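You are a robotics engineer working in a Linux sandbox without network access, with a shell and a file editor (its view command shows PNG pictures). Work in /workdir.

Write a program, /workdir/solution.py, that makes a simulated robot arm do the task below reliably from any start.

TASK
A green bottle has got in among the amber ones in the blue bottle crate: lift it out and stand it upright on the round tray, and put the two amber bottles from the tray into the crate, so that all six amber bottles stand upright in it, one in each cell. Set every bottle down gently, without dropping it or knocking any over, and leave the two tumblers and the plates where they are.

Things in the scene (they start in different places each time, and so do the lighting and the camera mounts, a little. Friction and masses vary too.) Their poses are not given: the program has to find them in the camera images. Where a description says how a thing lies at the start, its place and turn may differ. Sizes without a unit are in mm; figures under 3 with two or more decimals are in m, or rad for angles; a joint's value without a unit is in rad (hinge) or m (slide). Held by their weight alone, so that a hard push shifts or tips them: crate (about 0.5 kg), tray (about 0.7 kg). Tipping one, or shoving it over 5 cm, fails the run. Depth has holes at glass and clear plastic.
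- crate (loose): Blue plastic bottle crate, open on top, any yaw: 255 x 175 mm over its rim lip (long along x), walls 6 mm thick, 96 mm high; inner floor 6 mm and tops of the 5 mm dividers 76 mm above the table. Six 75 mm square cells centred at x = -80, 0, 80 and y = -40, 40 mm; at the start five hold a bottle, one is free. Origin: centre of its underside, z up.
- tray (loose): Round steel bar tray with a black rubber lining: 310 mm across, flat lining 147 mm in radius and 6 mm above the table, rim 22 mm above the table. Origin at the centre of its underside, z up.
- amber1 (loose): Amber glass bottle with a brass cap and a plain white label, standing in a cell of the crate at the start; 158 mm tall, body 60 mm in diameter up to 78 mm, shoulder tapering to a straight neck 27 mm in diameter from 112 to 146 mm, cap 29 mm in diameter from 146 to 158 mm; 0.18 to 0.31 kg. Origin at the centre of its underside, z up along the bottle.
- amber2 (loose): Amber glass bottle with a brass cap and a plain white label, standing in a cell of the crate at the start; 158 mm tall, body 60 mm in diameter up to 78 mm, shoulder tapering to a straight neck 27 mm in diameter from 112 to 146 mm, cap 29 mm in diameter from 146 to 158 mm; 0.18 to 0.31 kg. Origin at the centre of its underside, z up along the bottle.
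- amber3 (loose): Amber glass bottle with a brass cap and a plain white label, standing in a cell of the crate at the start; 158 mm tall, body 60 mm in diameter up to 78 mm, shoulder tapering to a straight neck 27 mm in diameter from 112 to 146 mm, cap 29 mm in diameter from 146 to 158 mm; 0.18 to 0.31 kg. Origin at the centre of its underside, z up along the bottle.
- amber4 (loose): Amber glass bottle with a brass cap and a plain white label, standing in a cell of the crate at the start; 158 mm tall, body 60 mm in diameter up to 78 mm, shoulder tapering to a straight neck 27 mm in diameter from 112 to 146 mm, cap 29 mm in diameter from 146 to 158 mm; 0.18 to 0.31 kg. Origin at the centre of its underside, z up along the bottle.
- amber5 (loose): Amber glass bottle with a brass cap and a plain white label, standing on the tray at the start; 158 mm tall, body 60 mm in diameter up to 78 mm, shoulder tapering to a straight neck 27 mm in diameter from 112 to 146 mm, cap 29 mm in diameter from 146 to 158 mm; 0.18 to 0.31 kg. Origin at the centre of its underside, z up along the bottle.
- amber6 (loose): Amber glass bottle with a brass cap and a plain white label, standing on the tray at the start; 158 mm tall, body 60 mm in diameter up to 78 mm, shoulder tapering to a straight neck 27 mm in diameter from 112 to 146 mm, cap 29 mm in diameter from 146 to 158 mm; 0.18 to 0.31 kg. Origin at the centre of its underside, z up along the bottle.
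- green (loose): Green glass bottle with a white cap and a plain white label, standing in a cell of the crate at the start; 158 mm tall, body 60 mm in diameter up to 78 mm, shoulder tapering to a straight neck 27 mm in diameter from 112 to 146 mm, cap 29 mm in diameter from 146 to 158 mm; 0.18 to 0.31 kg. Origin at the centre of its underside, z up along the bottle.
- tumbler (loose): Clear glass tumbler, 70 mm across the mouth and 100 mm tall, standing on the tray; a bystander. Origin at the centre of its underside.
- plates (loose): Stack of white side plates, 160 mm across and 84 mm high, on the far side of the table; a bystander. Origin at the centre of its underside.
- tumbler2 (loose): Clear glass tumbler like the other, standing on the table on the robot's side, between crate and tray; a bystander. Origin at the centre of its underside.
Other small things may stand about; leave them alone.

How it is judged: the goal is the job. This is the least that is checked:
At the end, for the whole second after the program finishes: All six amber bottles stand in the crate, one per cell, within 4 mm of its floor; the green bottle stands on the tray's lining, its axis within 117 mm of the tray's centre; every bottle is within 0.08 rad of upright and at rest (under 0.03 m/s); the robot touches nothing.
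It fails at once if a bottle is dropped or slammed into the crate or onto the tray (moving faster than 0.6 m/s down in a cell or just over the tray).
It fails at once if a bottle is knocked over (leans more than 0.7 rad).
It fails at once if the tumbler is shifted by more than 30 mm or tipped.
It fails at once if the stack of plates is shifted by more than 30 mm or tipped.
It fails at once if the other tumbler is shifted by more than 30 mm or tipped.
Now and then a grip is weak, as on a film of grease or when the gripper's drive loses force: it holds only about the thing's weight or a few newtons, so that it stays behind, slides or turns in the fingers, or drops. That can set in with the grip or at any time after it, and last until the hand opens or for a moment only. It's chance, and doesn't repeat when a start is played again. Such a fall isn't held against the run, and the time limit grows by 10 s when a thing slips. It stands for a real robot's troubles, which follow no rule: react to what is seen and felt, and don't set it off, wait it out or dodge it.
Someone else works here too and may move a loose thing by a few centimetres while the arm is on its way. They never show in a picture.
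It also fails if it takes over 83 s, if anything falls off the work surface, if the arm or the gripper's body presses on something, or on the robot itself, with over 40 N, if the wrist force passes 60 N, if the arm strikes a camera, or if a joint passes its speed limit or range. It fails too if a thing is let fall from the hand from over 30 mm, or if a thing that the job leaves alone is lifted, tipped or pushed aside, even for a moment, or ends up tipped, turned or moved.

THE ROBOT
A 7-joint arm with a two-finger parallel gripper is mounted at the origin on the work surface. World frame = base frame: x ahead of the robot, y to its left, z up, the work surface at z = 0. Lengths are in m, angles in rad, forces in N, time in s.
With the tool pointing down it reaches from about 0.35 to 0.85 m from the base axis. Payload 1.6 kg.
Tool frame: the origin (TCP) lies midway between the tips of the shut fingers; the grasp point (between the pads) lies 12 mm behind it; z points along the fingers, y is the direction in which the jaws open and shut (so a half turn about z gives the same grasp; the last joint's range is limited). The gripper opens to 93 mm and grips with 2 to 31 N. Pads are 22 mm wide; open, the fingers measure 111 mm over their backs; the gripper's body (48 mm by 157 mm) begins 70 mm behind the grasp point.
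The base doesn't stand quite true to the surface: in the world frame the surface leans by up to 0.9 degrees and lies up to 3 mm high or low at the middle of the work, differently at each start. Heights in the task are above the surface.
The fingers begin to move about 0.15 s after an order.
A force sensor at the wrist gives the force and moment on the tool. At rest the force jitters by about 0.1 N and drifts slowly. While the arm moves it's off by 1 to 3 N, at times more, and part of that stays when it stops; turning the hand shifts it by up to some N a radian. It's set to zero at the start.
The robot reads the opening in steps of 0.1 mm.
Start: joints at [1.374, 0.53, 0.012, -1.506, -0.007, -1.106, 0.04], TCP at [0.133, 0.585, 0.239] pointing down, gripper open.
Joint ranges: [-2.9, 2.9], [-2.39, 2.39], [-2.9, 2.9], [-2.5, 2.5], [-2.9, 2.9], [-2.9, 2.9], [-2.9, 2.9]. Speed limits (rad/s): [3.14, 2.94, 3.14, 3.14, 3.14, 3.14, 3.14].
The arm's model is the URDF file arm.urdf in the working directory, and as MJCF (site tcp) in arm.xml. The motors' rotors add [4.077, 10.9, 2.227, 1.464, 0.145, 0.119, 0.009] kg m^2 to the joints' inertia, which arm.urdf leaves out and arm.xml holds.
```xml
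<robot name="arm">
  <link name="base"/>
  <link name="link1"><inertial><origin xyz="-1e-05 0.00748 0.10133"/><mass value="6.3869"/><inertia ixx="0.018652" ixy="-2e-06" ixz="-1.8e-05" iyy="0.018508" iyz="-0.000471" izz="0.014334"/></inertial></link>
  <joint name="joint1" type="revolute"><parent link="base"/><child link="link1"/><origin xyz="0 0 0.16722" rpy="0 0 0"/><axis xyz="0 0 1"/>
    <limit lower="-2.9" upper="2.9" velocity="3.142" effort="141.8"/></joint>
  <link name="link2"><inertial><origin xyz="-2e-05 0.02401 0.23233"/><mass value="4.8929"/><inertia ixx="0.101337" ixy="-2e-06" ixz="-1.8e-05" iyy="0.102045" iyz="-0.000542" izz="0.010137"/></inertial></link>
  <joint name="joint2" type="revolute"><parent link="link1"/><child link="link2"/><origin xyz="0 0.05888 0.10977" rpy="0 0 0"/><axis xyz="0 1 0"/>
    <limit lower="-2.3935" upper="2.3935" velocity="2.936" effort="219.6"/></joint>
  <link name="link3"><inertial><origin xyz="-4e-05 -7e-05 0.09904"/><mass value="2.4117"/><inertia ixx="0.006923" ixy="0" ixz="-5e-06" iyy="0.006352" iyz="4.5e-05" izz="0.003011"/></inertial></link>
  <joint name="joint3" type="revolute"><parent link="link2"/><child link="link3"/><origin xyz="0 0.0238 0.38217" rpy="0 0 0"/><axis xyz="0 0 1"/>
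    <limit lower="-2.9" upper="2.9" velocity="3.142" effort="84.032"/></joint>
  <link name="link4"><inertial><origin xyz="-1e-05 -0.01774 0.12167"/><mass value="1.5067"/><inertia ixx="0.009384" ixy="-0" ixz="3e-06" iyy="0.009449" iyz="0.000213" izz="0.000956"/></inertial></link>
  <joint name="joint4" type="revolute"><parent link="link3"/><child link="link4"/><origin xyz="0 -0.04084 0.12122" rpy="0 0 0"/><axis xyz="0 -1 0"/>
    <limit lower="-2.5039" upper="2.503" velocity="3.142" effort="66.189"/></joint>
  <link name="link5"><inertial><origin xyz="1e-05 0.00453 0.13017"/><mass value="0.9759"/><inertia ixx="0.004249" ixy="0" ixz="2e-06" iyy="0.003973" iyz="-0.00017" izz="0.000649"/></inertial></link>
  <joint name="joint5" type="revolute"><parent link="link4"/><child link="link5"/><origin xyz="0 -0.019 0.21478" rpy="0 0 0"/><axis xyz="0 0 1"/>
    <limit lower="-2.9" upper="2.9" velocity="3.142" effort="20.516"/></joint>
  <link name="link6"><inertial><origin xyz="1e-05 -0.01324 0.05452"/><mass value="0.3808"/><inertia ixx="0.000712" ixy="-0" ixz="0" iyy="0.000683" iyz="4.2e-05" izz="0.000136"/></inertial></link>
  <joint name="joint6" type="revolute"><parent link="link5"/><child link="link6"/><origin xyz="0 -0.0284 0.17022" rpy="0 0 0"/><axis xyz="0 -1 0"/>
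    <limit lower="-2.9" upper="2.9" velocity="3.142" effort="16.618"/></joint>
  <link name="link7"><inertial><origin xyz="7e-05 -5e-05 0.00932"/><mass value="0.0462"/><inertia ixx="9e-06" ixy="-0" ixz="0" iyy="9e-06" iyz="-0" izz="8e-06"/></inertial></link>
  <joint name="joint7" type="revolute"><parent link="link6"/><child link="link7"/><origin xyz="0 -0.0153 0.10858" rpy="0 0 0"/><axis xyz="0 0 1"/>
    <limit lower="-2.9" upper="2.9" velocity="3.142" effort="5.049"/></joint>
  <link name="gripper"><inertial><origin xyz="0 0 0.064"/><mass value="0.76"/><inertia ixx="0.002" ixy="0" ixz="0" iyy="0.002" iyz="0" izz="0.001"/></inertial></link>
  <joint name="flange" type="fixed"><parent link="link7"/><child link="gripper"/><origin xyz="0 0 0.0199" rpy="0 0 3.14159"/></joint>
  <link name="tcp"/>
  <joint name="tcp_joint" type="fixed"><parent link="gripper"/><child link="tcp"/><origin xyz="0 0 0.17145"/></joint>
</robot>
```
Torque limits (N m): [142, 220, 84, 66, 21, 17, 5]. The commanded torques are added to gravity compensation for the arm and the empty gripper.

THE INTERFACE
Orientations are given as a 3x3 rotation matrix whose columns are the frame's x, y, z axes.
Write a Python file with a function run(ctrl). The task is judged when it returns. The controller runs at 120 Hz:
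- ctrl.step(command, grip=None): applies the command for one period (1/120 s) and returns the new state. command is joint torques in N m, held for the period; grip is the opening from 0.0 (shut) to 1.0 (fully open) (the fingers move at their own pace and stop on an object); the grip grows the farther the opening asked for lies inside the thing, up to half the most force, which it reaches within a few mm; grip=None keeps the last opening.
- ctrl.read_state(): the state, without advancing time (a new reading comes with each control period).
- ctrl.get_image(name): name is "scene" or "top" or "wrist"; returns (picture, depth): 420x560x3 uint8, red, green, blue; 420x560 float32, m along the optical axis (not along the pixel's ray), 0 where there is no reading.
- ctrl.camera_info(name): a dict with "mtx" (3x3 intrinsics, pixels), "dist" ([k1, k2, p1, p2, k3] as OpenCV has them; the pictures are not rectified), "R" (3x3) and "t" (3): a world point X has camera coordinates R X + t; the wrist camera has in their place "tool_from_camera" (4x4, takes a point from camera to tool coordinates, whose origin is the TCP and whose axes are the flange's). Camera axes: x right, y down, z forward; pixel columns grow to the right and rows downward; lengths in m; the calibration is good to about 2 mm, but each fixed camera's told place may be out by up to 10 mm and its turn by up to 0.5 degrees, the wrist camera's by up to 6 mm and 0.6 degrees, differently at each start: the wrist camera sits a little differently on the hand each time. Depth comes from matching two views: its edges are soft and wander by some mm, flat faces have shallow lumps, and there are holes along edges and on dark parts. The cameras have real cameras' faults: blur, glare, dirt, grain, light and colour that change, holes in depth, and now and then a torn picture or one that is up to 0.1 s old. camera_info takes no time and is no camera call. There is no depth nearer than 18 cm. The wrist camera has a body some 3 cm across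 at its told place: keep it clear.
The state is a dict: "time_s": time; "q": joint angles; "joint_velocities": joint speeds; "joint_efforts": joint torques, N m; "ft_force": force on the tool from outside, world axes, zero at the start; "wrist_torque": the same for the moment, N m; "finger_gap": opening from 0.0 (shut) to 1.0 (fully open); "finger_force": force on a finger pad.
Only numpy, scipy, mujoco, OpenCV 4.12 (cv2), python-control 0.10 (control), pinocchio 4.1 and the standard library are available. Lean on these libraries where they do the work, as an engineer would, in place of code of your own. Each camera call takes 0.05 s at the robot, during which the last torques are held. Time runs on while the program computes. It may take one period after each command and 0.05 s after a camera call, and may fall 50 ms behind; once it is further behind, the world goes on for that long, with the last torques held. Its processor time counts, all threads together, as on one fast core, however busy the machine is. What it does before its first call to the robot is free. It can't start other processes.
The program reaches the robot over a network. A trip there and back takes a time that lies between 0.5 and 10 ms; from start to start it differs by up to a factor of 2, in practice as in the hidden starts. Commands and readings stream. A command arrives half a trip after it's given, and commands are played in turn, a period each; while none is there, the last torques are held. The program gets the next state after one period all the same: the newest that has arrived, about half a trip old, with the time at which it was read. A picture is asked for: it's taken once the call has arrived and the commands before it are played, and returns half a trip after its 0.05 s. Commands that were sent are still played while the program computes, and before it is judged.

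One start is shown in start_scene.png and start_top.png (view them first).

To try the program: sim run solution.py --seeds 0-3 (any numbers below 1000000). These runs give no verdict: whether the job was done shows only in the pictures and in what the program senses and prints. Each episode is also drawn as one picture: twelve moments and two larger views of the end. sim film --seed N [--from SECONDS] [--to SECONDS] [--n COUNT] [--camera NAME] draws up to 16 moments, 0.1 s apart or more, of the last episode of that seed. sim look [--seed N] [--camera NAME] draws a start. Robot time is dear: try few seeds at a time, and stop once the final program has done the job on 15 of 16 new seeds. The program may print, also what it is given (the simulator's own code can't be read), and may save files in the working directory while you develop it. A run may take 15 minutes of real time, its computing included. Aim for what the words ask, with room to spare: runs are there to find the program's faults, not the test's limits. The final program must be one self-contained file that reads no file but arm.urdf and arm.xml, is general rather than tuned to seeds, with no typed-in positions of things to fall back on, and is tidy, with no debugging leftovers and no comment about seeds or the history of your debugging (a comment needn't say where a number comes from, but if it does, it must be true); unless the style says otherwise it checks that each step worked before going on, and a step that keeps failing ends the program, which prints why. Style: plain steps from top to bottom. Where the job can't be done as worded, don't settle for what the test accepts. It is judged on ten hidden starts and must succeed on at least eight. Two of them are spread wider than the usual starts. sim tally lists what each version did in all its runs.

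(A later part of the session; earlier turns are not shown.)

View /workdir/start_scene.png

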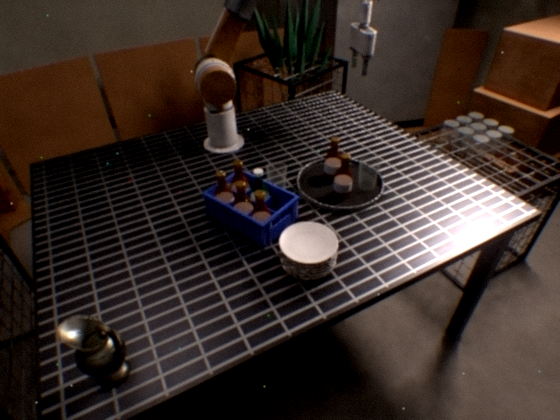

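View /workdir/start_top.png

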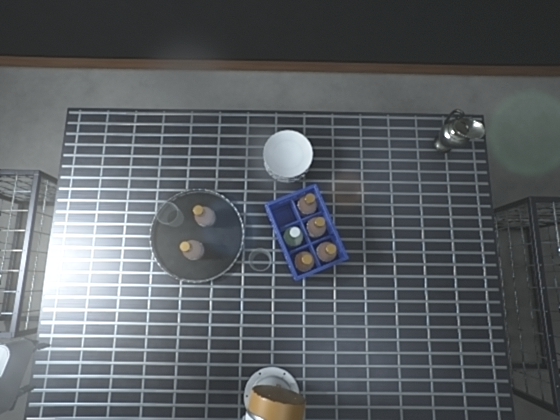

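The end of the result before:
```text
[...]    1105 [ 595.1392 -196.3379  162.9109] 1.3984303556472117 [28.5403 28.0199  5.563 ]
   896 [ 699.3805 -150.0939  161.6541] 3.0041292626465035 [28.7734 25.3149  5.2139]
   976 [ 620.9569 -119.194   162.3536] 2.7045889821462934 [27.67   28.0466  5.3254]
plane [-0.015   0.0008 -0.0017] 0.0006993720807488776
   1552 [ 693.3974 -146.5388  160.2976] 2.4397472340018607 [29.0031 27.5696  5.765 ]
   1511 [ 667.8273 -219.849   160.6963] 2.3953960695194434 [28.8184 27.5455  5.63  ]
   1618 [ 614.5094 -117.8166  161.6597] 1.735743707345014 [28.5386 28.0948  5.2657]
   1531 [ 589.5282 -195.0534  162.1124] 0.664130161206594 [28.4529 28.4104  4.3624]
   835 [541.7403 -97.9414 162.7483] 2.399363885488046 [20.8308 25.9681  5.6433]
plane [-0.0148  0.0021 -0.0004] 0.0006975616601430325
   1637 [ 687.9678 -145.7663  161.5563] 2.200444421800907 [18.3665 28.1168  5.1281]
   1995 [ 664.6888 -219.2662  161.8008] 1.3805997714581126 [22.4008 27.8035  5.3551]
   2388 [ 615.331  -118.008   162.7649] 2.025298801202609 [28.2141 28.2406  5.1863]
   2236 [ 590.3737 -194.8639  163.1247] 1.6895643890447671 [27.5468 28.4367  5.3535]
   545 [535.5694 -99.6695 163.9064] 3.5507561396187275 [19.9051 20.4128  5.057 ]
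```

```bash
cd /workdir; cat > solution.py <<'E'
"""Swap the green bottle in the crate for the two amber bottles on the tray."""
from dataclasses import dataclass

import cv2
import mujoco
import numpy as np
from scipy.interpolate import CubicSpline
from scipy.optimize import least_squares
from scipy.spatial.transform import Rotation, Slerp

DT = 1 / 120
FULL_OPENING = 0.093

FLOOR = 0.006
BOTTLE_HEIGHT = 0.158
BODY_RADIUS = 0.030
CAP_RADIUS = 0.0145
CRATE_HEIGHT = 0.096
RIM_MIDLINE = np.array([0.1225, 0.0825])
CELLS = np.array([(x, y) for x in (-0.08, 0, 0.08) for y in (-0.04, 0.04)])
TRAY_RIM_RADIUS = 0.151

GRIP_HEIGHT = 0.118
TRAVEL_HEIGHT = 0.32
APPROACH_OPENING = 0.058
UP = np.array([0, 0, 1.0])


class Failure(Exception):
    """A step did not work."""


def transform(rotation, position):
    result = np.eye(4)
    result[:3, :3], result[:3, 3] = rotation, position
    return result


def apply(matrix, points):
    return points @ matrix[:3, :3].T + matrix[:3, 3]


def heading(angle):
    return np.array([np.cos(angle), np.sin(angle)])


def bearing(xy):
    return np.arctan2(xy[1], xy[0])


def turned(xy, angle):
    c, s = heading(angle)
    return xy @ np.array([[c, s], [-s, c]])


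def hand_pose(xy, z, yaw, pitch=0.0):
    """Fingers down, the camera's side of the hand towards yaw."""
    rotation = Rotation.from_euler("ZXY", [yaw, np.pi, pitch]).as_matrix()
    return transform(rotation, [xy[0], xy[1], z])


class Arm:
    FRICTION = np.array([1.7, 2.0, 0.8, 0.9, 0.24, 0.19, 0.055])
    DAMPING = np.array([1.3, 0.8, 0.6, 0.5, 0.11, 0.11, 0.12])
    EXTRA_STIFFNESS = np.array([0, 0, 0, 0, 20, 20, 6.0])
    EXTRA_DAMPING = np.array([0, 0, 0, 0, 0.5, 0.5, 0.05])
    TORQUE_LIMIT = 0.9 * np.array([142, 220, 84, 66, 21, 17, 5])
    BANDWIDTH = 22.0
    JOINT_SPEED = 2.0

    def __init__(self, ctrl, model):
        self.ctrl, self.model, self.data = ctrl, model, mujoco.MjData(model)
        self.state = ctrl.read_state()
        self.target = np.array(self.state["q"])
        self.velocity = np.zeros(7)
        self.integral = np.zeros(7)
        self.force = np.zeros(3)
        self.opening = FULL_OPENING
        self.base_from_table = np.eye(4)

    def forward(self, q):
        self.data.qpos[:] = q
        mujoco.mj_kinematics(self.model, self.data)
        return transform(self.data.site_xmat[0].reshape(3, 3), self.data.site_xpos[0])

    def pose(self, q=None):
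        return np.linalg.inv(self.base_from_table) @ self.forward(self.state["q"] if q is None else q)

    def inverse(self, pose, q):
        goal, q = self.base_from_table @ pose, q.copy()
        jacobian, joints = np.zeros((6, 7)), [0, 1, 3, 4, 5, 6]
        for _ in range(30):
            now = self.forward(q)
            error = np.r_[goal[:3, 3] - now[:3, 3], cv2.Rodrigues(goal[:3, :3] @ now[:3, :3].T)[0].ravel()]
            if np.abs(error).max() < 2e-5:
                if np.all(np.abs(q) < self.model.jnt_range[:, 1] - 0.05):
                    return q
                break
            mujoco.mj_comPos(self.model, self.data)
            mujoco.mj_jacSite(self.model, self.data, jacobian[:3], jacobian[3:], 0)
            j = jacobian[:, joints]
            q[joints] += np.linalg.solve(j.T @ j + 1e-5 * np.eye(6), j.T @ error)
        raise Failure(f"the hand cannot reach {np.round(pose[:3, 3], 3)}")

    def step(self, target):
        velocity = (target - self.target) / DT
        acceleration = (velocity - self.velocity) / DT
        error = self.target - self.state["q"]
        speed_error = self.velocity - self.state["joint_velocities"]
        self.data.qpos[:], self.data.qvel[:] = self.state["q"], velocity
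        mujoco.mj_forward(self.model, self.data)
        inertia = np.zeros((7, 7))
        mujoco.mj_fullM(self.model, self.data, inertia)
        spring = inertia @ error * self.BANDWIDTH ** 2 + self.EXTRA_STIFFNESS * error
        damper = inertia @ speed_error * 1.7 * self.BANDWIDTH + self.EXTRA_DAMPING * speed_error
        self.integral = np.clip(self.integral + 3 * DT * spring, -0.05 * self.TORQUE_LIMIT, 0.05 * self.TORQUE_LIMIT)
        friction = self.FRICTION * np.tanh(velocity / 0.02) + self.DAMPING * velocity
        torque = inertia @ acceleration + self.data.qfrc_bias + friction + spring + damper + self.integral
        self.target, self.velocity = target, velocity
        self.state = self.ctrl.step(np.clip(torque, -self.TORQUE_LIMIT, self.TORQUE_LIMIT), self.opening / FULL_OPENING)
        self.force += 0.35 * (self.state["ft_force"] - self.force)

    def hold(self, seconds):
        for _ in range(round(seconds / DT)):
            self.step(self.target)

    def move(self, goal, speed=0.6, acceleration=1.6, stop=None):
        """Move the TCP in a straight line. Returns False if stop() cut the move short."""
        start = self.pose(self.target)
        shares = np.linspace(0, 1, 15)
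        rotations = Slerp([0, 1], Rotation.from_matrix([start[:3, :3], goal[:3, :3]]))(shares).as_matrix()
        offset = goal[:3, 3] - start[:3, 3]
        knots = [self.target]
        for share, rotation in zip(shares[1:], rotations[1:]):
            knots.append(self.inverse(transform(rotation, start[:3, 3] + share * offset), knots[-1]))
        path = CubicSpline(shares, knots)
        length, sweep = np.linalg.norm(offset), np.abs(path(shares, 1)).max()
        duration = max(0.25, 1.875 * length / speed, np.sqrt(5.8 * length / acceleration),
                       1.875 * sweep / self.JOINT_SPEED, np.sqrt(5.8 * sweep / 8))
        phase, rate, stopped = 0.0, 1.0, False
        while phase < 1 and rate > 0:
            stopped = stopped or (stop is not None and stop())
            if stopped:
                rate = max(0.0, rate - DT / (0.02 + 0.2 * np.abs(self.velocity).max()))
                rate = rate if rate > 0.02 else 0.0
            phase = min(1.0, phase + rate * DT / duration)
            self.step(path(phase ** 3 * (10 - 15 * phase + 6 * phase ** 2)))
        return not stopped

    def move_to_height(self, z, **options):
        goal = self.pose(self.target)
        goal[2, 3] = z
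        return self.move(goal, **options)

    def set_opening(self, opening):
        self.opening = opening
        self.hold(0.25)
        for _ in range(30):
            before = self.gap
            self.hold(0.05)
            if abs(self.gap - before) < 0.0003:
                return

    @property
    def gap(self):
        return self.state["finger_gap"] * FULL_OPENING

    @property
    def height(self):
        return self.pose()[2, 3]


@dataclass
class View:
    colour: np.ndarray
    points: np.ndarray
    valid: np.ndarray
    table_from_camera: np.ndarray

    def between(self, low, high):
        return self.valid & (self.points[..., 2] > low) & (self.points[..., 2] < high)

    def blue(self):
        red, green, blue = cv2.split(self.colour.astype(np.float32))
        return (blue > 1.25 * red + 4) & (blue > 1.15 * green)


class Camera:
    def __init__(self, arm, name):
        self.arm, self.name = arm, name
        info = arm.ctrl.camera_info(name)
        self.on_hand = "tool_from_camera" in info
        self.mount = np.array(info["tool_from_camera"]) if self.on_hand else np.linalg.inv(transform(info["R"], info["t"]))
        pixels = np.mgrid[:420, :560][::-1].transpose(1, 2, 0).astype(np.float32)
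        rays = cv2.undistortPoints(pixels.reshape(-1, 1, 2), np.array(info["mtx"]), np.array(info["dist"]))
        self.rays = np.dstack([rays.reshape(420, 560, 2), np.ones((420, 560), np.float32)])

    def look(self):
        self.arm.hold(0.17)
        colour, depth = self.arm.ctrl.get_image(self.name)
        self.arm.hold(2 * DT)
        placed = self.arm.pose() @ self.mount if self.on_hand else self.mount
        return View(colour, cv2.transform(self.rays * depth[..., None], placed[:3]), depth > 0, placed)


@dataclass
class Cap:
    top: np.ndarray
    warmth: float
    whole: bool

    @property
    def xy(self):
        return self.top[:2]


@dataclass
class Crate:
    xy: np.ndarray
    yaw: float

    @property
    def cells(self):
        return self.xy + turned(CELLS, self.yaw)


def thinned(points, count):
    return points[::max(1, len(points) // count)].astype(float)


def table_points(view):
    points = thinned(view.points[::3, ::3][view.between(-0.03, 0.03)[::3, ::3]], 1500)
    if len(points) < 200:
        raise Failure("the table is not in view")
    design, keep = np.c_[points[:, :2], np.ones(len(points))], np.ones(len(points), bool)
    for _ in range(6):
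        plane = np.linalg.lstsq(design[keep], points[keep, 2], rcond=None)[0]
        misses = np.abs(points[:, 2] - design @ plane)
        keep = misses < 2.5 * np.median(misses[keep])
    return points[keep], plane


def plane_frame(plane):
    normal = np.array([-plane[0], -plane[1], 1.0])
    return transform(Rotation.align_vectors([normal / np.linalg.norm(normal)], [UP])[0].as_matrix(), plane[2] * UP)


def find_caps(view):
    mask = view.between(0.145, 0.19)
    joined = cv2.morphologyEx(mask.astype(np.uint8), cv2.MORPH_CLOSE, np.ones((5, 5), np.uint8))
    count, labels, boxes, _ = cv2.connectedComponentsWithStats(joined)
    caps = []
    for label in range(1, count):
        x, y, w, h, area = boxes[label]
        if area < 25:
            continue
        box = np.s_[y:y + h, x:x + w]
        inside = (labels[box] == label) & mask[box]
        points, colours = view.points[box][inside], view.colour[box][inside]
        height = np.median(points[:, 2])
        top = np.abs(points[:, 2] - height) < 0.005
        if top.sum() < 15:
            continue
        outline = cv2.convexHull(1000 * points[top, :2])
        moments = cv2.moments(outline)
        share = moments["m00"] / (np.pi * (1000 * CAP_RADIUS) ** 2)
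        if 0.25 < share < 1.6:
            red, _, blue = np.median(colours[top], axis=0)
            centre = np.array([moments["m10"], moments["m01"]]) / moments["m00"] / 1000
            caps.append(Cap(np.r_[centre, height], (red - blue) / (red + blue + 1), 0.82 < share < 1.15))
    return caps


def find_crate(view, guess=None):
    rim = view.between(CRATE_HEIGHT - 0.007, CRATE_HEIGHT + 0.007) & view.blue()
    if guess is None:
        count, labels, boxes, _ = cv2.connectedComponentsWithStats(cv2.dilate(rim.astype(np.uint8), np.ones((15, 15))))
        if count > 1:
            rim &= labels == 1 + np.argmax(boxes[1:, 4])
    points = thinned(view.points[rim][:, :2], 500)
    if guess is not None:
        points = points[np.linalg.norm(points - guess.xy, axis=1) < 0.23]
    if len(points) < 80:
        raise Failure("the crate is not in view")
    if guess is None:
        centre, (a, b), degrees = cv2.minAreaRect(points.astype(np.float32))
        guess = Crate(np.array(centre), np.radians(degrees) + (np.pi / 2 if b > a else 0))

    def off_rim(pose):
        return (np.abs(turned(points - pose[:2], -pose[2])) - RIM_MIDLINE).max(axis=1)

    pose = np.r_[guess.xy, guess.yaw]
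    for scale in (0.03, 0.005):
        pose = least_squares(off_rim, pose, loss="soft_l1", f_scale=scale, x_scale=[1, 1, 10], max_nfev=15).x
    if np.mean(np.abs(off_rim(pose)) < 0.009) < 0.8:
        raise Failure("the blue rim in view does not fit the crate")
    return Crate(pose[:2], pose[2])


def find_tray(view):
    grid, corner, size = 0.005, np.array([0.1, -0.7]), (180, 280)
    points = view.points[view.between(0.013, 0.028) & ~view.blue()][:, :2]
    index = ((points - corner) / grid).astype(int)
    index = index[np.all((index >= 0) & (index < size), axis=1)]
    marks = np.zeros(size, np.float32)
    marks[index[:, 0], index[:, 1]] = 1
    radii = np.hypot(*np.mgrid[-38:39, -38:39]) * grid
    ring, around = np.abs(radii - TRAY_RIM_RADIUS) < 0.005, np.abs(np.abs(radii - TRAY_RIM_RADIUS) - 0.02) < 0.005
    votes = cv2.filter2D(marks, -1, np.float32(ring / ring.sum() - around / around.sum()), borderType=cv2.BORDER_CONSTANT)
    if votes.max() < 0.15:
        raise Failure("the tray is not in view")
    centre = corner + grid * (np.array(np.unravel_index(votes.argmax(), size)) + 0.5)
    points = thinned(points[np.abs(np.linalg.norm(points - centre, axis=1) - TRAY_RIM_RADIUS) < 0.012], 400)
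    return least_squares(lambda c: np.linalg.norm(points - c, axis=1) - TRAY_RIM_RADIUS, centre, max_nfev=8).x


def free_spot(view, tray):
    grid, half = 0.003, 60
    points = view.points[view.between(FLOOR - 0.005, FLOOR + 0.005)][:, :2]
    index = np.round((points - tray) / grid).astype(int) + half
    index = index[np.all((index >= 0) & (index <= 2 * half), axis=1)]
    free = np.zeros((2 * half + 1,) * 2, np.uint8)
    free[index[:, 0], index[:, 1]] = 1
    free = cv2.morphologyEx(free, cv2.MORPH_CLOSE, cv2.getStructuringElement(cv2.MORPH_ELLIPSE, (7, 7)))
    offsets = np.mgrid[-half:half + 1, -half:half + 1] * grid
    radii = np.hypot(*offsets)
    free[radii > 0.14] = 0
    room = cv2.distanceTransform(free, cv2.DIST_L2, 5) * grid
    best = np.unravel_index(room.argmax(), room.shape)
    if room[best] < BODY_RADIUS + 0.01:
        raise Failure("no free place is seen on the tray")
    print("room", room[best])
    return tray + offsets[:, best[0], best[1]]


def nearest(caps, xy, within):
    close = [cap for cap in caps if np.linalg.norm(cap.xy - xy) < within]
    return min(close, key=lambda cap: np.linalg.norm(cap.xy - xy), default=None)


def look_at(arm, camera, xy, z=TRAVEL_HEIGHT, turn=0.0, pitch=0.0, back=0.045):
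    yaw = bearing(xy) + turn
    arm.move(hand_pose(xy - back * heading(yaw), z, yaw, pitch))
    return camera.look()


def calibrate(arm, camera, crate):
    shots = []
    for turn, pitch, back in ((1.3, 0, 0.045), (0, 0.35, -0.03), (-1.3, 0, 0.045)):
        view = look_at(arm, camera, crate.xy, 0.28, turn, pitch, back)
        caps = np.array([cap.top for cap in find_caps(view) if cap.whole]).reshape(-1, 3)
        shots.append((arm.base_from_table @ view.table_from_camera, np.linalg.inv(view.table_from_camera), caps, thinned(table_points(view)[0], 60)))
    pairs = [(a, i, b, j) for a in range(3) for b in range(a) for i, p in enumerate(shots[a][2])
             for j, q in enumerate(shots[b][2]) if np.linalg.norm(p - q) < 0.025]
    if len(pairs) < 5:
        raise Failure("too few caps were seen twice to calibrate the wrist camera")

    def correction(x):
        return transform(cv2.Rodrigues(x[:3])[0], x[3:6])

    def misses(x):
        moves = [placed @ correction(x) @ back for placed, back, _, _ in shots]
        caps = [apply(move, shot[2]) for move, shot in zip(moves, shots)]
        table = np.vstack([apply(move, shot[3]) for move, shot in zip(moves, shots)])
        return (np.array([caps[a][i] - caps[b][j] for a, i, b, j in pairs]),
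                table[:, 2] - table[:, :2] @ x[6:8] - x[8])

    def residuals(x):
        cap_misses, table_misses = misses(x)
        return np.r_[cap_misses.ravel() / 0.0006, table_misses / 0.002, x[:3] / 0.008, x[3:6] / 0.004]

    x = least_squares(residuals, np.zeros(9), loss="soft_l1", x_scale=0.005, max_nfev=12).x
    print("calib", np.round(1000 * x, 1), len(pairs), np.round(1000 * np.linalg.norm(misses(x)[0], axis=1), 1), x[8] + x[6] * .55)
    if np.percentile(np.linalg.norm(misses(x)[0], axis=1), 75) > 0.002:
        raise Failure("the calibration views disagree")
    camera.mount = camera.mount @ correction(x)
    arm.base_from_table = plane_frame(x[6:])


def pick(arm, camera, xy):
    arm.opening = APPROACH_OPENING
    for _ in range(4):
        cap = nearest(find_caps(look_at(arm, camera, xy, 0.235, back=0.012)), xy, 0.06)
        if cap is None:
            raise Failure("the bottle is gone")
        shift, xy = np.linalg.norm(cap.xy - xy), cap.xy
        print("cap", cap, shift)
        if cap.whole and shift < 0.004:
            break
    arm.move(hand_pose(xy, 0.18, bearing(xy)))
    rest = arm.force.copy()
    if not arm.move_to_height(FLOOR + GRIP_HEIGHT, speed=0.15, stop=lambda: np.linalg.norm(arm.force - rest) > 8):
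        raise Failure("the fingers met something")
    arm.set_opening(0)
    camera.look()
    print("grip", arm.gap, arm.state["finger_force"], arm.force)
    arm.move_to_height(TRAVEL_HEIGHT, speed=0.3, acceleration=0.8)
    camera.look()
    print("lifted", arm.gap, arm.state["finger_force"], arm.force)


def set_down(arm, camera, xy):
    arm.move(hand_pose(xy, TRAVEL_HEIGHT, bearing(xy)))
    camera.look()
    rest = arm.force.copy()
    arm.move_to_height(FLOOR + GRIP_HEIGHT + 0.008, speed=0.25, stop=lambda: np.linalg.norm(arm.force - rest) > 8)
    arm.hold(0.1)
    rest = arm.force.copy()
    arm.move_to_height(FLOOR + GRIP_HEIGHT - 0.008, speed=0.025, stop=lambda: arm.force[2] - rest[2] > 4)
    print("down", arm.height, arm.force, rest)
    arm.set_opening(APPROACH_OPENING)
    arm.move_to_height(0.235)


def run(ctrl):
    model = mujoco.MjModel.from_xml_path("arm.xml")
    model.opt.gravity[:] = 0
    arm = Arm(ctrl, model)
    top, wrist = Camera(arm, "top"), Camera(arm, "wrist")
    view = top.look()
    top.mount = np.linalg.inv(plane_frame(table_points(view)[1])) @ top.mount
    view = top.look()
    crate, tray = find_crate(view), find_tray(view)
    print(crate, tray)
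    calibrate(arm, wrist, crate)
    view = look_at(arm, wrist, crate.xy)
    crate, caps = find_crate(view, crate), find_caps(view)
    held = [nearest(caps, cell, 0.03) for cell in crate.cells]
    print(crate, [c and round(c.warmth, 2) for c in held])
    free = held.index(None)
    green = min((i for i in range(6) if held[i]), key=lambda i: held[i].warmth)
    for cell in (free, None, green):
        if cell is None:
            view = look_at(arm, wrist, crate.xy)
            crate = find_crate(view, crate)
            pick(arm, wrist, nearest(find_caps(view), crate.cells[green], 0.03).xy)
            view = look_at(arm, wrist, tray, back=0.11)
            tray = find_tray(view)
            set_down(arm, wrist, free_spot(view, tray))
            continue
        view = look_at(arm, wrist, tray)
        tray = find_tray(view)
        caps = [cap for cap in find_caps(view) if np.linalg.norm(cap.xy - tray) < 0.14]
        print(tray, caps)
        pick(arm, wrist, max(caps, key=lambda cap: cap.warmth).xy)
        crate = find_crate(look_at(arm, wrist, crate.xy, back=0.08), crate)
        print(crate)
        set_down(arm, wrist, crate.cells[cell])
    view = look_at(arm, wrist, crate.xy)
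    crate, caps = find_crate(view, crate), find_caps(view)
    print([np.round(1000 * (nearest(caps, cell, 0.03).top - np.r_[cell, 0]), 1) for cell in crate.cells])
E
cat > dev.py <<'E'
import pickle,time,numpy as np,traceback
src=open('/workdir/solution.py').read()
import types,sys
S=types.ModuleType('S');sys.modules['S']=S;exec(compile(src,'solution.py','exec'),S.__dict__)
class W:
    def __init__(s,c): s.c=c;s.log=[];s.im=[];s.st=None;s.lines=[]
    def step(s,t,grip=None):
        s.st=st=s.c.step(t,grip); s.log.append((st,grip,t)); return st
    def read_state(s): return s.c.read_state()
    def camera_info(s,n): return s.c.camera_info(n)
    def get_image(s,n): return s.c.get_image(n)
def run(ctrl):
    np.set_printoptions(precision=4,suppress=True,linewidth=200,legacy='1.25')
    w=W(ctrl)
    look=S.Camera.look
    def lk(self,*a,**k):
        v=look(self,*a,**k); w.im.append((w.st['time_s'],self.name,v,self.arm.pose())); return v
    S.Camera.look=lk
    S.print=lambda *a:print('%.1f'%w.st['time_s'],*a)
    try: S.run(w)
    except Exception: traceback.print_exc(limit=-3)
    finally:
        S.Camera.look=look
        L=np.array([np.r_[st['time_s'],st['q'],st['ft_force'],st['wrist_torque'],st['finger_gap']*93,st['finger_force'],g,t] for st,g,t in w.log])
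        name='d/r_%d.pkl'%(time.time()*100%1e7); print(name)
        pickle.dump(dict(log=L,info={n:ctrl.camera_info(n) for n in ('top','wrist')},im=[(t,n,dict(v.__dict__),p) for t,n,v,p in w.im]),open(name,'wb'))
E
cat > show.py <<'E'
import pickle,cv2,numpy as np,sys
o=pickle.load(open(sys.argv[1],'rb'))
idx=eval(sys.argv[2]) if len(sys.argv)>2 else range(len(o['im']))
dep=len(sys.argv)>3
T=[]
for i in idx:
    t,n,v,p=o['im'][i]; im=v['colour'][...,::-1].copy();cv2.putText(im,'%d t=%.1f'%(i,t),(5,25),0,.9,(0,255,255),2);T.append(im)
    if dep:
        c=cv2.applyColorMap(np.uint8(np.clip((v['points'][...,2]+.01)/.2,0,1)**.6*255),cv2.COLORMAP_TURBO);c[~v['valid']]=0;T.append(c)
n=4 if len(T)<=16 else 6
while len(T)%n:T.append(T[0]*0)
M=np.vstack([np.hstack(T[i:i+n]) for i in range(0,len(T),n)])
cv2.imwrite('m.png',cv2.resize(M,None,fx=2000/M.shape[1],fy=2000/M.shape[1],interpolation=cv2.INTER_AREA))
E
time sim run dev.py --seeds 1-2
```

```text
seed 1: stopped at 41.62 s: the program stopped with an error, or used up its computing time (41.62 s, 0.05 s of it while the program computed)
  peaks (forces smoothed over 0.04 s; joint_speed as a share of its limit): {'wrist_N': 9.9, 'joint_speed': 0.64}
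  printed:
    Traceback (most recent call last):
      File "/workdir/dev.py", line 26, in run
        pickle.dump(dict(log=L,info={n:ctrl.camera_info(n) for n in ('top','wrist')},im=[(t,n,dict(v.__dict__),p) for t,n,v,p in w.im]),open(name,'wb'))
        ~~~~~~~~~~~^^^^^^^^^^^^^^^^^^^^^^^^^^^^^^^^^^^^^^^^^^^^^^^^^^^^^^^^^^^^^^^^^^^^^^^^^^^^^^^^^^^^^^^^^^^^^^^^^^^^^^^^^^^^^^^^^^^^^^^^^^^^^^^^^^^^^
    OSError: [Errno 27] File too large
    0.6 Crate(xy=array([ 0.5943, -0.1468]), yaw=2.820751724147903) [0.5151 0.2439]
    7.5 calib [  2.4   1.4   2.2   2.6  -2.7  -0.3 -12.8  -0.9   5.3] 11 [0.3 0.8 0.3 0.6 0.4 0.3 0.3 0.6 0.4 0.1 0.4] -0.0017072618931623582
    9.0 Crate(xy=array([ 0.6044, -0.1608]), yaw=2.8174439884623) [0.36, 0.37, 0.37, 0.37, -0.01, None]
    10.4 [0.5239 0.2305] [Cap(top=array([0.5834, 0.2009, 0.1641]), warmth=0.37547892720306514, whole=True), Cap(top=array([0.4694, 0.1907, 0.1641]), warmth=0.36704119850187267, whole=True)]
    11.3 cap Cap(top=array([0.5838, 0.2004, 0.1645]), warmth=0.3764705882352941, whole=True) 0.0007155236573334141
    13.2 grip 0.027664556962025313 15.499979853630066 [-0.4387  0.3518  0.6003]
    14.6 lifted 0.027664556962025313 15.50007551908493 [-0.4497  0.0439 -2.1756]
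    16.0 Crate(xy=array([ 0.6048, -0.161 ]), yaw=2.8181466334085954)
    18.8 down 0.12400068539428656 [-1.1076  1.1271 11.0449] [-0.3058  0.1911 -1.8737]
    21.6 cap Cap(top=array([ 0.5417, -0.0962,  0.1646]), warmth=-0.007281553398058253, whole=True) 8.51152480922888e-05
    23.4 grip 0.027664556962025313 15.499995946884155 [-0.2196  0.5049  0.173 ]
    24.9 lifted 0.027664556962025313 15.500071048736572 [-0.1486  0.2715 -2.77  ]
    26.2 room 0.0677721
    29.3 down 0.12406475617732458 [-1.5834  0.499   8.3983] [-0.2618 -0.0975 -2.6173]
    31.4 [0.5241 0.2309] [Cap(top=array([0.5652, 0.1735, 0.1643]), warmth=-0.007142857142857143, whole=True), Cap(top=array([0.4695, 0.1906, 0.1641]), warmth=0.3726235741444867, whole=True)]
    32.2 cap Cap(top=array([0.4692, 0.1904, 0.1645]), warmth=0.37174721189591076, whole=True) 0.0003843339120050487
    34.0 grip 0.027664556962025313 15.500045120716095 [-0.1185 -0.2283 -1.7929]
    35.5 lifted 0.027664556962025313 15.500134016037919 [-0.3255  0.2156 -2.4484]
    36.8 Crate(xy=array([ 0.6049, -0.1609]), yaw=2.8182677811319743)
    39.6 down 0.12402800096456111 [-0.6313  1.7058 10.1402] [-0.2865  0.1254 -2.4045]
    41.6 [array([  2.8,  -2.9, 164.1]), array([  1.8,  -0.7, 164.2]), array([ -0.2,   0.9, 164.3]), array([ -0.5,  -0.3, 164.4]), array([  2.2,  -0.1, 164. ]), array([  2.4,  -0.9, 163.9])]
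    d/r_1992941.pkl
seed 2: stopped at 42.33 s: the program stopped with an error, or used up its computing time (42.33 s)
  peaks (forces smoothed over 0.04 s; joint_speed as a share of its limit): {'wrist_N': 10.93, 'joint_speed': 0.64}
  printed:
    Traceback (most recent call last):
      File "/workdir/dev.py", line 26, in run
        pickle.dump(dict(log=L,info={n:ctrl.camera_info(n) for n in ('top','wrist')},im=[(t,n,dict(v.__dict__),p) for t,n,v,p in w.im]),open(name,'wb'))
        ~~~~~~~~~~~^^^^^^^^^^^^^^^^^^^^^^^^^^^^^^^^^^^^^^^^^^^^^^^^^^^^^^^^^^^^^^^^^^^^^^^^^^^^^^^^^^^^^^^^^^^^^^^^^^^^^^^^^^^^^^^^^^^^^^^^^^^^^^^^^^^^^
    OSError: [Errno 27] File too large
    0.5 Crate(xy=array([0.5458, 0.2818]), yaw=0.5632354554266105) [ 0.4693 -0.2959]
    6.3 calib [-0.4 -3.7 -4.7 -2.  -4.2 -2.9  2.8 10.3 -0.6] 11 [0.2 0.2 0.1 0.3 0.5 0.2 0.2 0.3 0.3 0.1 0.2] 0.0009172025319752047
    7.9 Crate(xy=array([0.5374, 0.2838]), yaw=0.5784655238221571) [None, 0.01, 0.39, 0.33, 0.38, 0.27]
    9.8 [ 0.4632 -0.2961] [Cap(top=array([ 0.4236, -0.3132,  0.1633]), warmth=0.36538461538461536, whole=True), Cap(top=array([ 0.4616, -0.2086,  0.1633]), warmth=0.2936708860759494, whole=True)]
    10.7 cap Cap(top=array([ 0.4229, -0.3135,  0.1631]), warmth=0.3890577507598784, whole=True) 0.0007250444585652126
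    12.5 grip 0.027664556962025313 15.499936938285828 [ 0.0635 -0.3943 -0.1751]
    13.9 lifted 0.027664556962025313 15.500106811523438 [ 0.2883  0.046  -3.0883]
    15.9 Crate(xy=array([0.5387, 0.2846]), yaw=0.5805716512088076)
    18.7 down 0.1240388584659373 [-1.3333 -0.0577 11.6721] [ 0.0099 -0.1535 -2.9006]
    21.6 cap Cap(top=array([0.4478, 0.2735, 0.1633]), warmth=0.009881422924901186, whole=True) 0.0007516279701166035
    23.4 grip 0.027664556962025313 15.499953925609589 [-0.1474  0.0197  0.3662]
    24.9 lifted 0.027664556962025313 15.500054955482483 [ 0.0189 -0.3976 -2.0866]
    26.7 room 0.09531628
    29.8 down 0.12397163428182718 [-1.1266  1.2495 10.1756] [-0.2992 -0.0763 -2.3064]
    31.8 [ 0.4632 -0.2962] [Cap(top=array([ 0.4321, -0.3259,  0.1636]), warmth=0.017928286852589643, whole=True), Cap(top=array([ 0.4612, -0.2088,  0.1633]), warmth=0.2936708860759494, whole=True)]
    32.6 cap Cap(top=array([ 0.4617, -0.2081,  0.1631]), warmth=0.36619718309859156, whole=True) 0.0008341423262874067
    34.5 grip 0.027664556962025313 15.500018298625946 [-0.1528 -0.1214  0.1897]
    35.9 lifted 0.027664556962025313 15.500027239322662 [ 0.082  -0.1144 -2.9548]
    37.6 Crate(xy=array([0.5391, 0.2847]), yaw=0.5723390972121013)
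    40.3 down 0.1240565997737916 [-1.7186  0.0719 11.3005] [-0.0561 -0.1863 -3.0673]
    42.3 [array([  2.3,   1.8, 163.2]), array([  2.9,   1.4, 163.3]), array([ -1.6,  -0.7, 163.4]), array([ -0.2,  -0.4, 163.6]), array([  0.8,  -2. , 163.3]), array([ -0.5,  -1.2, 163.4])]
    d/r_1993026.pkl
seed 1 drawn, picture: /workdir/pics/film_5_1.png
seed 2 drawn, picture: /workdir/pics/film_5_2.png
2 run

real	0m45.416s
user	0m0.025s
sys	0m0.008s
```

```bash
cd /workdir; rm d/r_*; python - <<'E'
s=open('dev.py').read()
s=s.replace("def get_image(s,n): return s.c.get_image(n)","def get_image(s,n):\n        s.raw=s.c.get_image(n); return s.raw")
s=s.replace("w.im.append((w.st['time_s'],self.name,v,self.arm.pose()))","w.im.append((w.st['time_s'],self.name,(w.raw,v.table_from_camera),self.arm.pose()))")
s=s.replace("(t,n,dict(v.__dict__),p)","(t,n,(cv2.imencode('.jpg',v[0][0],[1,96])[1],cv2.imencode('.png',np.uint16(np.clip(v[0][1],0,6)*1e4))[1],v[1]),p)").replace("traceback\n","traceback,cv2\n",1)
open('dev.py','w').write(s)
s=open('show.py').read()
s=s.replace("o=pickle.load(open(sys.argv[1],'rb'))","from ld import *\no=load(sys.argv[1])").replace("v['colour']","v.colour").replace("v['points']","v.points").replace("v['valid']","v.valid")
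open('show.py','w').write(s)
E
cat > ld.py <<'E'
import pickle,cv2,numpy as np,types,glob
import solution as S
np.set_printoptions(precision=4,suppress=True,linewidth=200,legacy='1.25')
def load(f):
    o=pickle.load(open(f,'rb'))
    arm=types.SimpleNamespace(ctrl=types.SimpleNamespace(camera_info=lambda n:o['info'][n]))
    cams={n:S.Camera(arm,n) for n in o['info']}; o['cams']=cams
    im=[]
    for t,n,(c,d,T),p in o['im']:
        d=np.float32(cv2.imdecode(d,-1))/1e4
        im.append((t,n,S.View(cv2.imdecode(c,-1),cv2.transform(cams[n].rays*d[...,None],T[:3]),d>0,T),p))
    o['im']=im; return o
E
sim run dev.py --seeds 3-8
```

```text
seed 3: ran (46.73 s, 0.16 s of it while the program computed)
  peaks (forces smoothed over 0.04 s; joint_speed as a share of its limit): {'wrist_N': 8.6, 'joint_speed': 0.64}
  printed:
    0.5 Crate(xy=array([ 0.5343, -0.326 ]), yaw=0.5188854765016431) [0.5679 0.269 ]
    7.8 calib [  2.6   3.7   1.7  -2.   -0.4   2.7  15.1   4.4 -11.5] 7 [0.1 1.  0.5 0.3 0.4 0.5 0.4] -0.0032123820774249846
    9.3 Crate(xy=array([ 0.5328, -0.3194]), yaw=0.5175693428993572) [0.39, 0.38, 0.02, 0.38, 0.4, None]
    11.3 [0.5644 0.2744] [Cap(top=array([0.5737, 0.3425, 0.1635]), warmth=0.34139784946236557, whole=True), Cap(top=array([0.474 , 0.2709, 0.1634]), warmth=0.3936348408710218, whole=True)]
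    12.2 cap Cap(top=array([0.4739, 0.2708, 0.1635]), warmth=0.39603960396039606, whole=True) 0.00016700528196133486
    14.0 grip 0.027664556962025313 15.499964654445648 [-0.1436 -0.0508 -0.5837]
    15.4 lifted 0.027664556962025313 15.50012469291687 [ 0.0728 -0.2922 -2.8962]
    17.4 Crate(xy=array([ 0.533 , -0.3187]), yaw=0.5119337128340781)
    20.5 down 0.12410415712500425 [-0.6667  0.9262  7.9098] [ 0.2031 -0.2119 -2.7573]
    23.4 cap Cap(top=array([ 0.5523, -0.3528,  0.1637]), warmth=0.014583333333333334, whole=True) 0.00038812898978036564
    25.2 grip 0.027664556962025313 15.50003170967102 [-0.0365 -0.126  -0.6132]
    26.7 lifted 0.027664556962025313 15.50008088350296 [ 0.225  -0.1575 -2.1926]
    28.8 room 0.091772094
    31.8 down 0.12395994694790002 [-1.2825 -0.1286  8.2361] [ 0.1256 -0.0824 -1.9343]
    33.8 [0.5643 0.274 ] [Cap(top=array([0.5738, 0.3425, 0.1635]), warmth=0.34332425068119893, whole=True), Cap(top=array([0.5604, 0.2253, 0.1638]), warmth=0.00196078431372549, whole=True)]
    34.7 cap Cap(top=array([0.574 , 0.343 , 0.1634]), warmth=0.39867109634551495, whole=True) 0.0005214395900654862
    36.5 grip 0.027664556962025313 15.500099658966064 [ 0.0622 -0.0095 -1.0281]
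    38.0 lifted 0.027664556962025313 15.500041544437408 [ 0.022  -0.1369 -2.6478]
    40.2 Crate(xy=array([ 0.5329, -0.3186]), yaw=0.5086480142690228)
    43.2 down 0.1241641750704132 [0.0908 1.0302 7.2189] [ 0.0503  0.1348 -2.2456]
    45.3 [array([ -1.5,  -1.8, 163.6]), array([  3.2,  -0.1, 163.8]), array([ -0. ,   0.3, 163.7]), array([  0.4,  -0.9, 163.7]), array([ -0.7,   1.1, 163.6]), array([ -0.3,  -0.5, 163.5])]
    d/r_1999590.pkl
seed 4: ran (42.57 s, 0.14 s of it while the program computed)
  peaks (forces smoothed over 0.04 s; joint_speed as a share of its limit): {'wrist_N': 10.43, 'joint_speed': 0.64}
  printed:
    0.5 Crate(xy=array([0.5245, 0.2073]), yaw=0.5121105268744554) [ 0.5151 -0.2484]
    6.5 calib [ 3.1  0.2  6.7 -1.4  2.3 -4.2 -8.7 -2.5  5.7] 11 [0.3 0.2 0.3 0.5 0.1 0.2 0.2 0.4 0.3 0.3 0.3] 0.0009125275212452568
    8.1 Crate(xy=array([0.5263, 0.2046]), yaw=0.5066245291481507) [None, 0.38, 0.0, 0.38, 0.39, 0.34]
    9.7 [ 0.5196 -0.2527] [Cap(top=array([ 0.4663, -0.2589,  0.1643]), warmth=0.25245098039215685, whole=True), Cap(top=array([ 0.4873, -0.169 ,  0.1642]), warmth=0.25552825552825553, whole=True)]
    10.5 cap Cap(top=array([ 0.4871, -0.1688,  0.1645]), warmth=0.31362467866323906, whole=True) 0.0003060725126551177
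    12.3 grip 0.027664556962025313 15.500030815601349 [ 0.523   0.6017 -0.1234]
    13.8 lifted 0.027664556962025313 15.500105023384094 [ 0.1794  0.4895 -2.5248]
    15.2 Crate(xy=array([0.5284, 0.2056]), yaw=0.5006102611948136)
    18.0 down 0.12394645406854239 [-1.1214  1.0969 11.4412] [-0.0477  0.1914 -2.238 ]
    20.9 cap Cap(top=array([0.5468, 0.1696, 0.1646]), warmth=0.0, whole=True) 0.0035293314795859744
    22.6 grip 0.027664556962025313 15.499984323978424 [ 0.1106  0.4685 -0.6028]
    24.1 lifted 0.027664556962025313 15.500084459781647 [ 0.0663  0.3467 -1.6352]
    25.6 room 0.07249769
    28.7 down 0.12411717284223685 [-0.4656  1.3093  8.7325] [-0.0153  0.4169 -1.6161]
    30.8 [ 0.5199 -0.2526] [Cap(top=array([ 0.5577, -0.1982,  0.1645]), warmth=0.0, whole=True), Cap(top=array([ 0.4663, -0.2592,  0.1642]), warmth=0.23728813559322035, whole=True)]
    31.6 cap Cap(top=array([ 0.466 , -0.2591,  0.1645]), warmth=0.18561484918793503, whole=True) 0.00032474600231923427
    33.4 grip 0.027664556962025313 15.500027239322662 [0.0145 0.4855 0.197 ]
    34.9 lifted 0.027664556962025313 15.500113070011139 [ 0.1595  0.2761 -3.2012]
    36.5 Crate(xy=array([0.5281, 0.2054]), yaw=0.5029277418920263)
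    39.1 down 0.1304629891473483 [-1.0002  0.5486  6.2419] [ 0.0927  0.3273 -2.925 ]
    41.1 [array([  2.9,   1.5, 164.2]), array([ -2.3,   0.7, 164. ]), array([ -4.6,   0.8, 164.3]), array([  0.8,  -3. , 164.3]), array([ -1.3,  -1.5, 164.2]), array([  1.5,  -1.9, 164.2])]
    d/r_1999750.pkl
seed 5: ran (44.87 s, 0.15 s of it while the program computed)
  peaks (forces smoothed over 0.04 s; joint_speed as a share of its limit): {'wrist_N': 8.4, 'joint_speed': 0.64}
  printed:
    0.5 Crate(xy=array([ 0.5455, -0.2603]), yaw=1.7905233717731188) [0.5824 0.1783]
    7.7 calib [-0.5  0.5 -5.6 -3.2  4.5 -3.4 -0.8 12.8  0.3] 8 [0.5 1.8 0.5 0.5 0.3 1.6 0.3 0.9] -0.00010996073570867132
    9.2 Crate(xy=array([ 0.5474, -0.2595]), yaw=1.7935794932036853) [None, 0.06, 0.45, 0.47, 0.45, 0.46]
    10.8 [0.582  0.1765] [Cap(top=array([0.6613, 0.1671, 0.164 ]), warmth=0.44642857142857145, whole=True), Cap(top=array([0.5415, 0.1678, 0.164 ]), warmth=0.45075757575757575, whole=True)]
    11.6 cap Cap(top=array([0.5416, 0.1675, 0.164 ]), warmth=0.45075757575757575, whole=True) 0.00025475914246840195
    13.4 grip 0.027664556962025313 15.500015616416931 [ 0.4693 -0.5425 -1.5258]
    14.8 lifted 0.027664556962025313 15.500024557113647 [ 0.1817 -0.1853 -2.1351]
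    16.3 Crate(xy=array([ 0.5472, -0.2595]), yaw=1.7984664450721706)
    19.3 down 0.12929488230395453 [ 2.0995 -0.8182  5.4731] [ 0.3073 -0.4232 -2.122 ]
    22.3 cap Cap(top=array([ 0.5276, -0.3473,  0.1642]), warmth=0.03571428571428571, whole=True) 0.0011039442365221627
    24.1 grip 0.027664556962025313 15.500155985355377 [ 0.2799 -0.9403 -1.8293]
    25.6 lifted 0.027664556962025313 15.50011932849884 [ 0.1109 -0.2957 -2.9258]
    27.4 room 0.08987908
    30.4 down 0.12405141750217284 [-1.0354  1.0808  8.6028] [ 0.0244 -0.316  -2.7022]
    32.4 [0.5821 0.1767] [Cap(top=array([0.6612, 0.1671, 0.1638]), warmth=0.4471830985915493, whole=True), Cap(top=array([0.5539, 0.2151, 0.1642]), warmth=0.03512396694214876, whole=True)]
    33.3 cap Cap(top=array([0.6621, 0.1667, 0.1641]), warmth=0.4548736462093863, whole=True) 0.0009923193729658893
    35.1 grip 0.027664556962025313 15.500071048736572 [ 0.3737 -0.505  -1.4953]
    36.6 lifted 0.027664556962025313 15.500100553035736 [ 0.345  -0.1714 -2.8039]
    38.2 Crate(xy=array([ 0.5473, -0.2597]), yaw=1.7983874382764937)
    41.3 down 0.12401058102342848 [0.636  0.7456 6.6831] [ 0.4448 -0.3495 -2.9689]
    43.4 [array([  1.1,  -0.6, 163.9]), array([  0.4,   0.8, 163.8]), array([ -1.4,  -3.5, 163.9]), array([  3.2,  -2.9, 164. ]), array([  2. ,   0.9, 163.9]), array([  2.1,  -3.9, 164. ])]
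    d/r_1999529.pkl
seed 6: ran (7.8 s)
  peaks (forces smoothed over 0.04 s; joint_speed as a share of its limit): {'wrist_N': 0.87, 'joint_speed': 0.51}
  printed:
    Traceback (most recent call last):
      File "/workdir/dev.py", line 21, in run
        try: S.run(w)
             ~~~~~^^^
      File "solution.py", line 425, in run
        calibrate(arm, wrist, crate)
        ~~~~~~~~~^^^^^^^^^^^^^^^^^^^
      File "solution.py", line 356, in calibrate
        raise Failure("too few caps were seen twice to calibrate the wrist camera")
    S.Failure: too few caps were seen twice to calibrate the wrist camera
    0.5 Crate(xy=array([0.5094, 0.2315]), yaw=2.365435982146761) [ 0.5905 -0.1911]
    d/r_1995562.pkl
seed 7: ran (44.93 s, 0.19 s of it while the program computed)
  peaks (forces smoothed over 0.04 s; joint_speed as a share of its limit): {'wrist_N': 7.92, 'joint_speed': 0.64}
  printed:
    0.5 Crate(xy=array([ 0.5953, -0.2313]), yaw=1.4381461618389413) [0.5614 0.3044]
    7.6 calib [ 6.2 -3.7  6.4  0.7  0.2  0.   6.6 12.  -1.4] 6 [0.1 0.4 0.2 0.3 0.2 1.1] 0.002279028975707995
    9.2 Crate(xy=array([ 0.5941, -0.2311]), yaw=1.415423414678101) [None, 0.23, 0.28, -0.05, 0.27, 0.26]
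    11.0 [0.5592 0.3044] [Cap(top=array([0.5902, 0.3815, 0.1636]), warmth=0.2647058823529412, whole=True), Cap(top=array([0.6184, 0.2418, 0.1637]), warmth=0.2978723404255319, whole=True)]
    11.9 cap Cap(top=array([0.619 , 0.2417, 0.1635]), warmth=0.2852112676056338, whole=True) 0.0006496430417767914
    13.7 grip 0.027664556962025313 15.50003707408905 [-0.0926 -0.3952 -0.2191]
    15.2 lifted 0.027664556962025313 15.500112175941467 [ 0.1116 -0.2615 -2.4323]
    16.8 Crate(xy=array([ 0.5935, -0.2312]), yaw=1.4215368536609105)
    19.8 down 0.12804518046607619 [-1.0567 -0.0249  3.6146] [-0.0307 -0.175  -2.4007]
    22.7 cap Cap(top=array([ 0.5545, -0.225 ,  0.1636]), warmth=-0.04285714285714286, whole=True) 0.00034258484689063997
    24.5 grip 0.027782278481012657 10.756649672985077 [-0.1367 -0.1544 -0.0585]
    26.0 lifted 0.027782278481012657 10.753222480416298 [-0.1507 -0.1448 -2.7143]
    27.8 room 0.0953628
    30.5 down 0.13052795100309914 [0.6553 0.5271 4.5402] [-0.0621  0.0323 -2.3766]
    32.4 [0.559  0.3049] [Cap(top=array([0.5901, 0.3816, 0.1636]), warmth=0.2430379746835443, whole=True), Cap(top=array([0.5725, 0.2643, 0.1639]), warmth=-0.03024193548387097, whole=True)]
    33.4 cap Cap(top=array([0.5911, 0.3825, 0.1635]), warmth=0.29044117647058826, whole=True) 0.001312207097771386
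    35.2 grip 0.027664556962025313 15.49999326467514 [-0.1936 -0.2431  0.0102]
    36.7 lifted 0.027664556962025313 15.500142574310303 [-0.2531 -0.1666 -2.0536]
    38.8 Crate(xy=array([ 0.5937, -0.2304]), yaw=1.4230645188879196)
    41.5 down 0.12393679202233295 [-1.3688  0.7519  8.152 ] [-0.0661 -0.5084 -1.9731]
    43.5 [array([ -4.1,   3.2, 163.6]), array([  1. ,  -1.7, 163.5]), array([ -0.8,  -0.7, 163.8]), array([ -0.3,   0.1, 163.4]), array([  0.3,   0.9, 163.5]), array([ -1.5,  -0.3, 163.6])]
    d/r_2001561.pkl
seed 8: ran (41.59 s, 0.14 s of it while the program computed)
  peaks (forces smoothed over 0.04 s; joint_speed as a share of its limit): {'wrist_N': 28.86, 'joint_speed': 0.64}
  printed:
    0.5 Crate(xy=array([0.5078, 0.1916]), yaw=1.8031207086977112) [ 0.4465 -0.2886]
    6.6 calib [ 1.3 -3.6 -7.8  0.9 -1.8 -0.5 -5.6 -1.2  4.1] 7 [0.2 0.7 0.6 0.4 0.1 0.3 0.3] 0.0010650003888406112
    8.2 Crate(xy=array([0.5095, 0.2012]), yaw=1.8151558185168064) [0.4, 0.39, 0.4, 0.01, 0.31, None]
    9.8 [ 0.4475 -0.2817] [Cap(top=array([ 0.3898, -0.3323,  0.1635]), warmth=0.36164383561643837, whole=True), Cap(top=array([ 0.404 , -0.2177,  0.1635]), warmth=0.33424657534246577, whole=True)]
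    10.7 cap Cap(top=array([ 0.389 , -0.3331,  0.1635]), warmth=0.36857142857142855, whole=True) 0.0011535329630836537
    12.5 grip 0.027899999999999998 5.817692130804062 [0.2728 0.9044 0.2341]
    13.9 lifted 0.027899999999999998 5.805050041526556 [ 0.0818  1.2493 -2.6484]
    15.8 Crate(xy=array([0.5085, 0.2012]), yaw=1.8183887573597246)
    18.3 down 0.13222610894404768 [0.9043 1.3178 6.3846] [0.2602 0.9427 0.7857]
    21.2 cap Cap(top=array([0.4723, 0.1898, 0.1635]), warmth=0.005905511811023622, whole=True) 0.0004531561485872649
    23.0 grip 0.027664556962025313 15.50005316734314 [-0.1159  0.695  -0.0062]
    24.4 lifted 0.027664556962025313 15.500044226646423 [-0.0009  0.528  -2.6489]
    26.0 room 0.08328839
    29.1 down 0.12408720376980195 [-0.1336  2.4434 11.4969] [ 0.0494  0.8036 -2.4188]
    31.1 [ 0.4475 -0.2814] [Cap(top=array([ 0.4164, -0.3285,  0.1639]), warmth=0.005905511811023622, whole=True), Cap(top=array([ 0.4039, -0.2172,  0.1636]), warmth=0.35082872928176795, whole=True)]
    32.0 cap Cap(top=array([ 0.4039, -0.2172,  0.1635]), warmth=0.4065573770491803, whole=True) 5.389893918070065e-05
    33.8 grip 0.027664556962025313 14.684016555547714 [ 0.1248  0.8707 -0.0343]
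    35.3 lifted 0.027664556962025313 14.683572985231876 [ 0.1358  0.6569 -2.0495]
    36.7 Crate(xy=array([0.5085, 0.2014]), yaw=1.8173562576042197)
    38.5 down 0.20669321534321505 [ 9.7068  2.9244 26.442 ] [ 8.134   2.8593 22.4096]
    40.1 [array([  1.3,   0.4, 163.5]), array([  1.8,  -1.6, 163.6]), array([ -6.5,  -0.2, 163.8]), array([ -0.8,  -2.7, 163.6]), array([ -0.8,  -0.7, 163.4]), array([  3.2,   0.3, 163.5])]
    d/r_2004793.pkl
seed 3 drawn, picture: /workdir/pics/film_11_3.png
seed 4 drawn, picture: /workdir/pics/film_11_4.png
seed 5 drawn, picture: /workdir/pics/film_11_5.png
seed 6 drawn, picture: /workdir/pics/film_11_6.png
seed 7 drawn, picture: /workdir/pics/film_11_7.png
seed 8 drawn, picture: /workdir/pics/film_11_8.png
6 run
```

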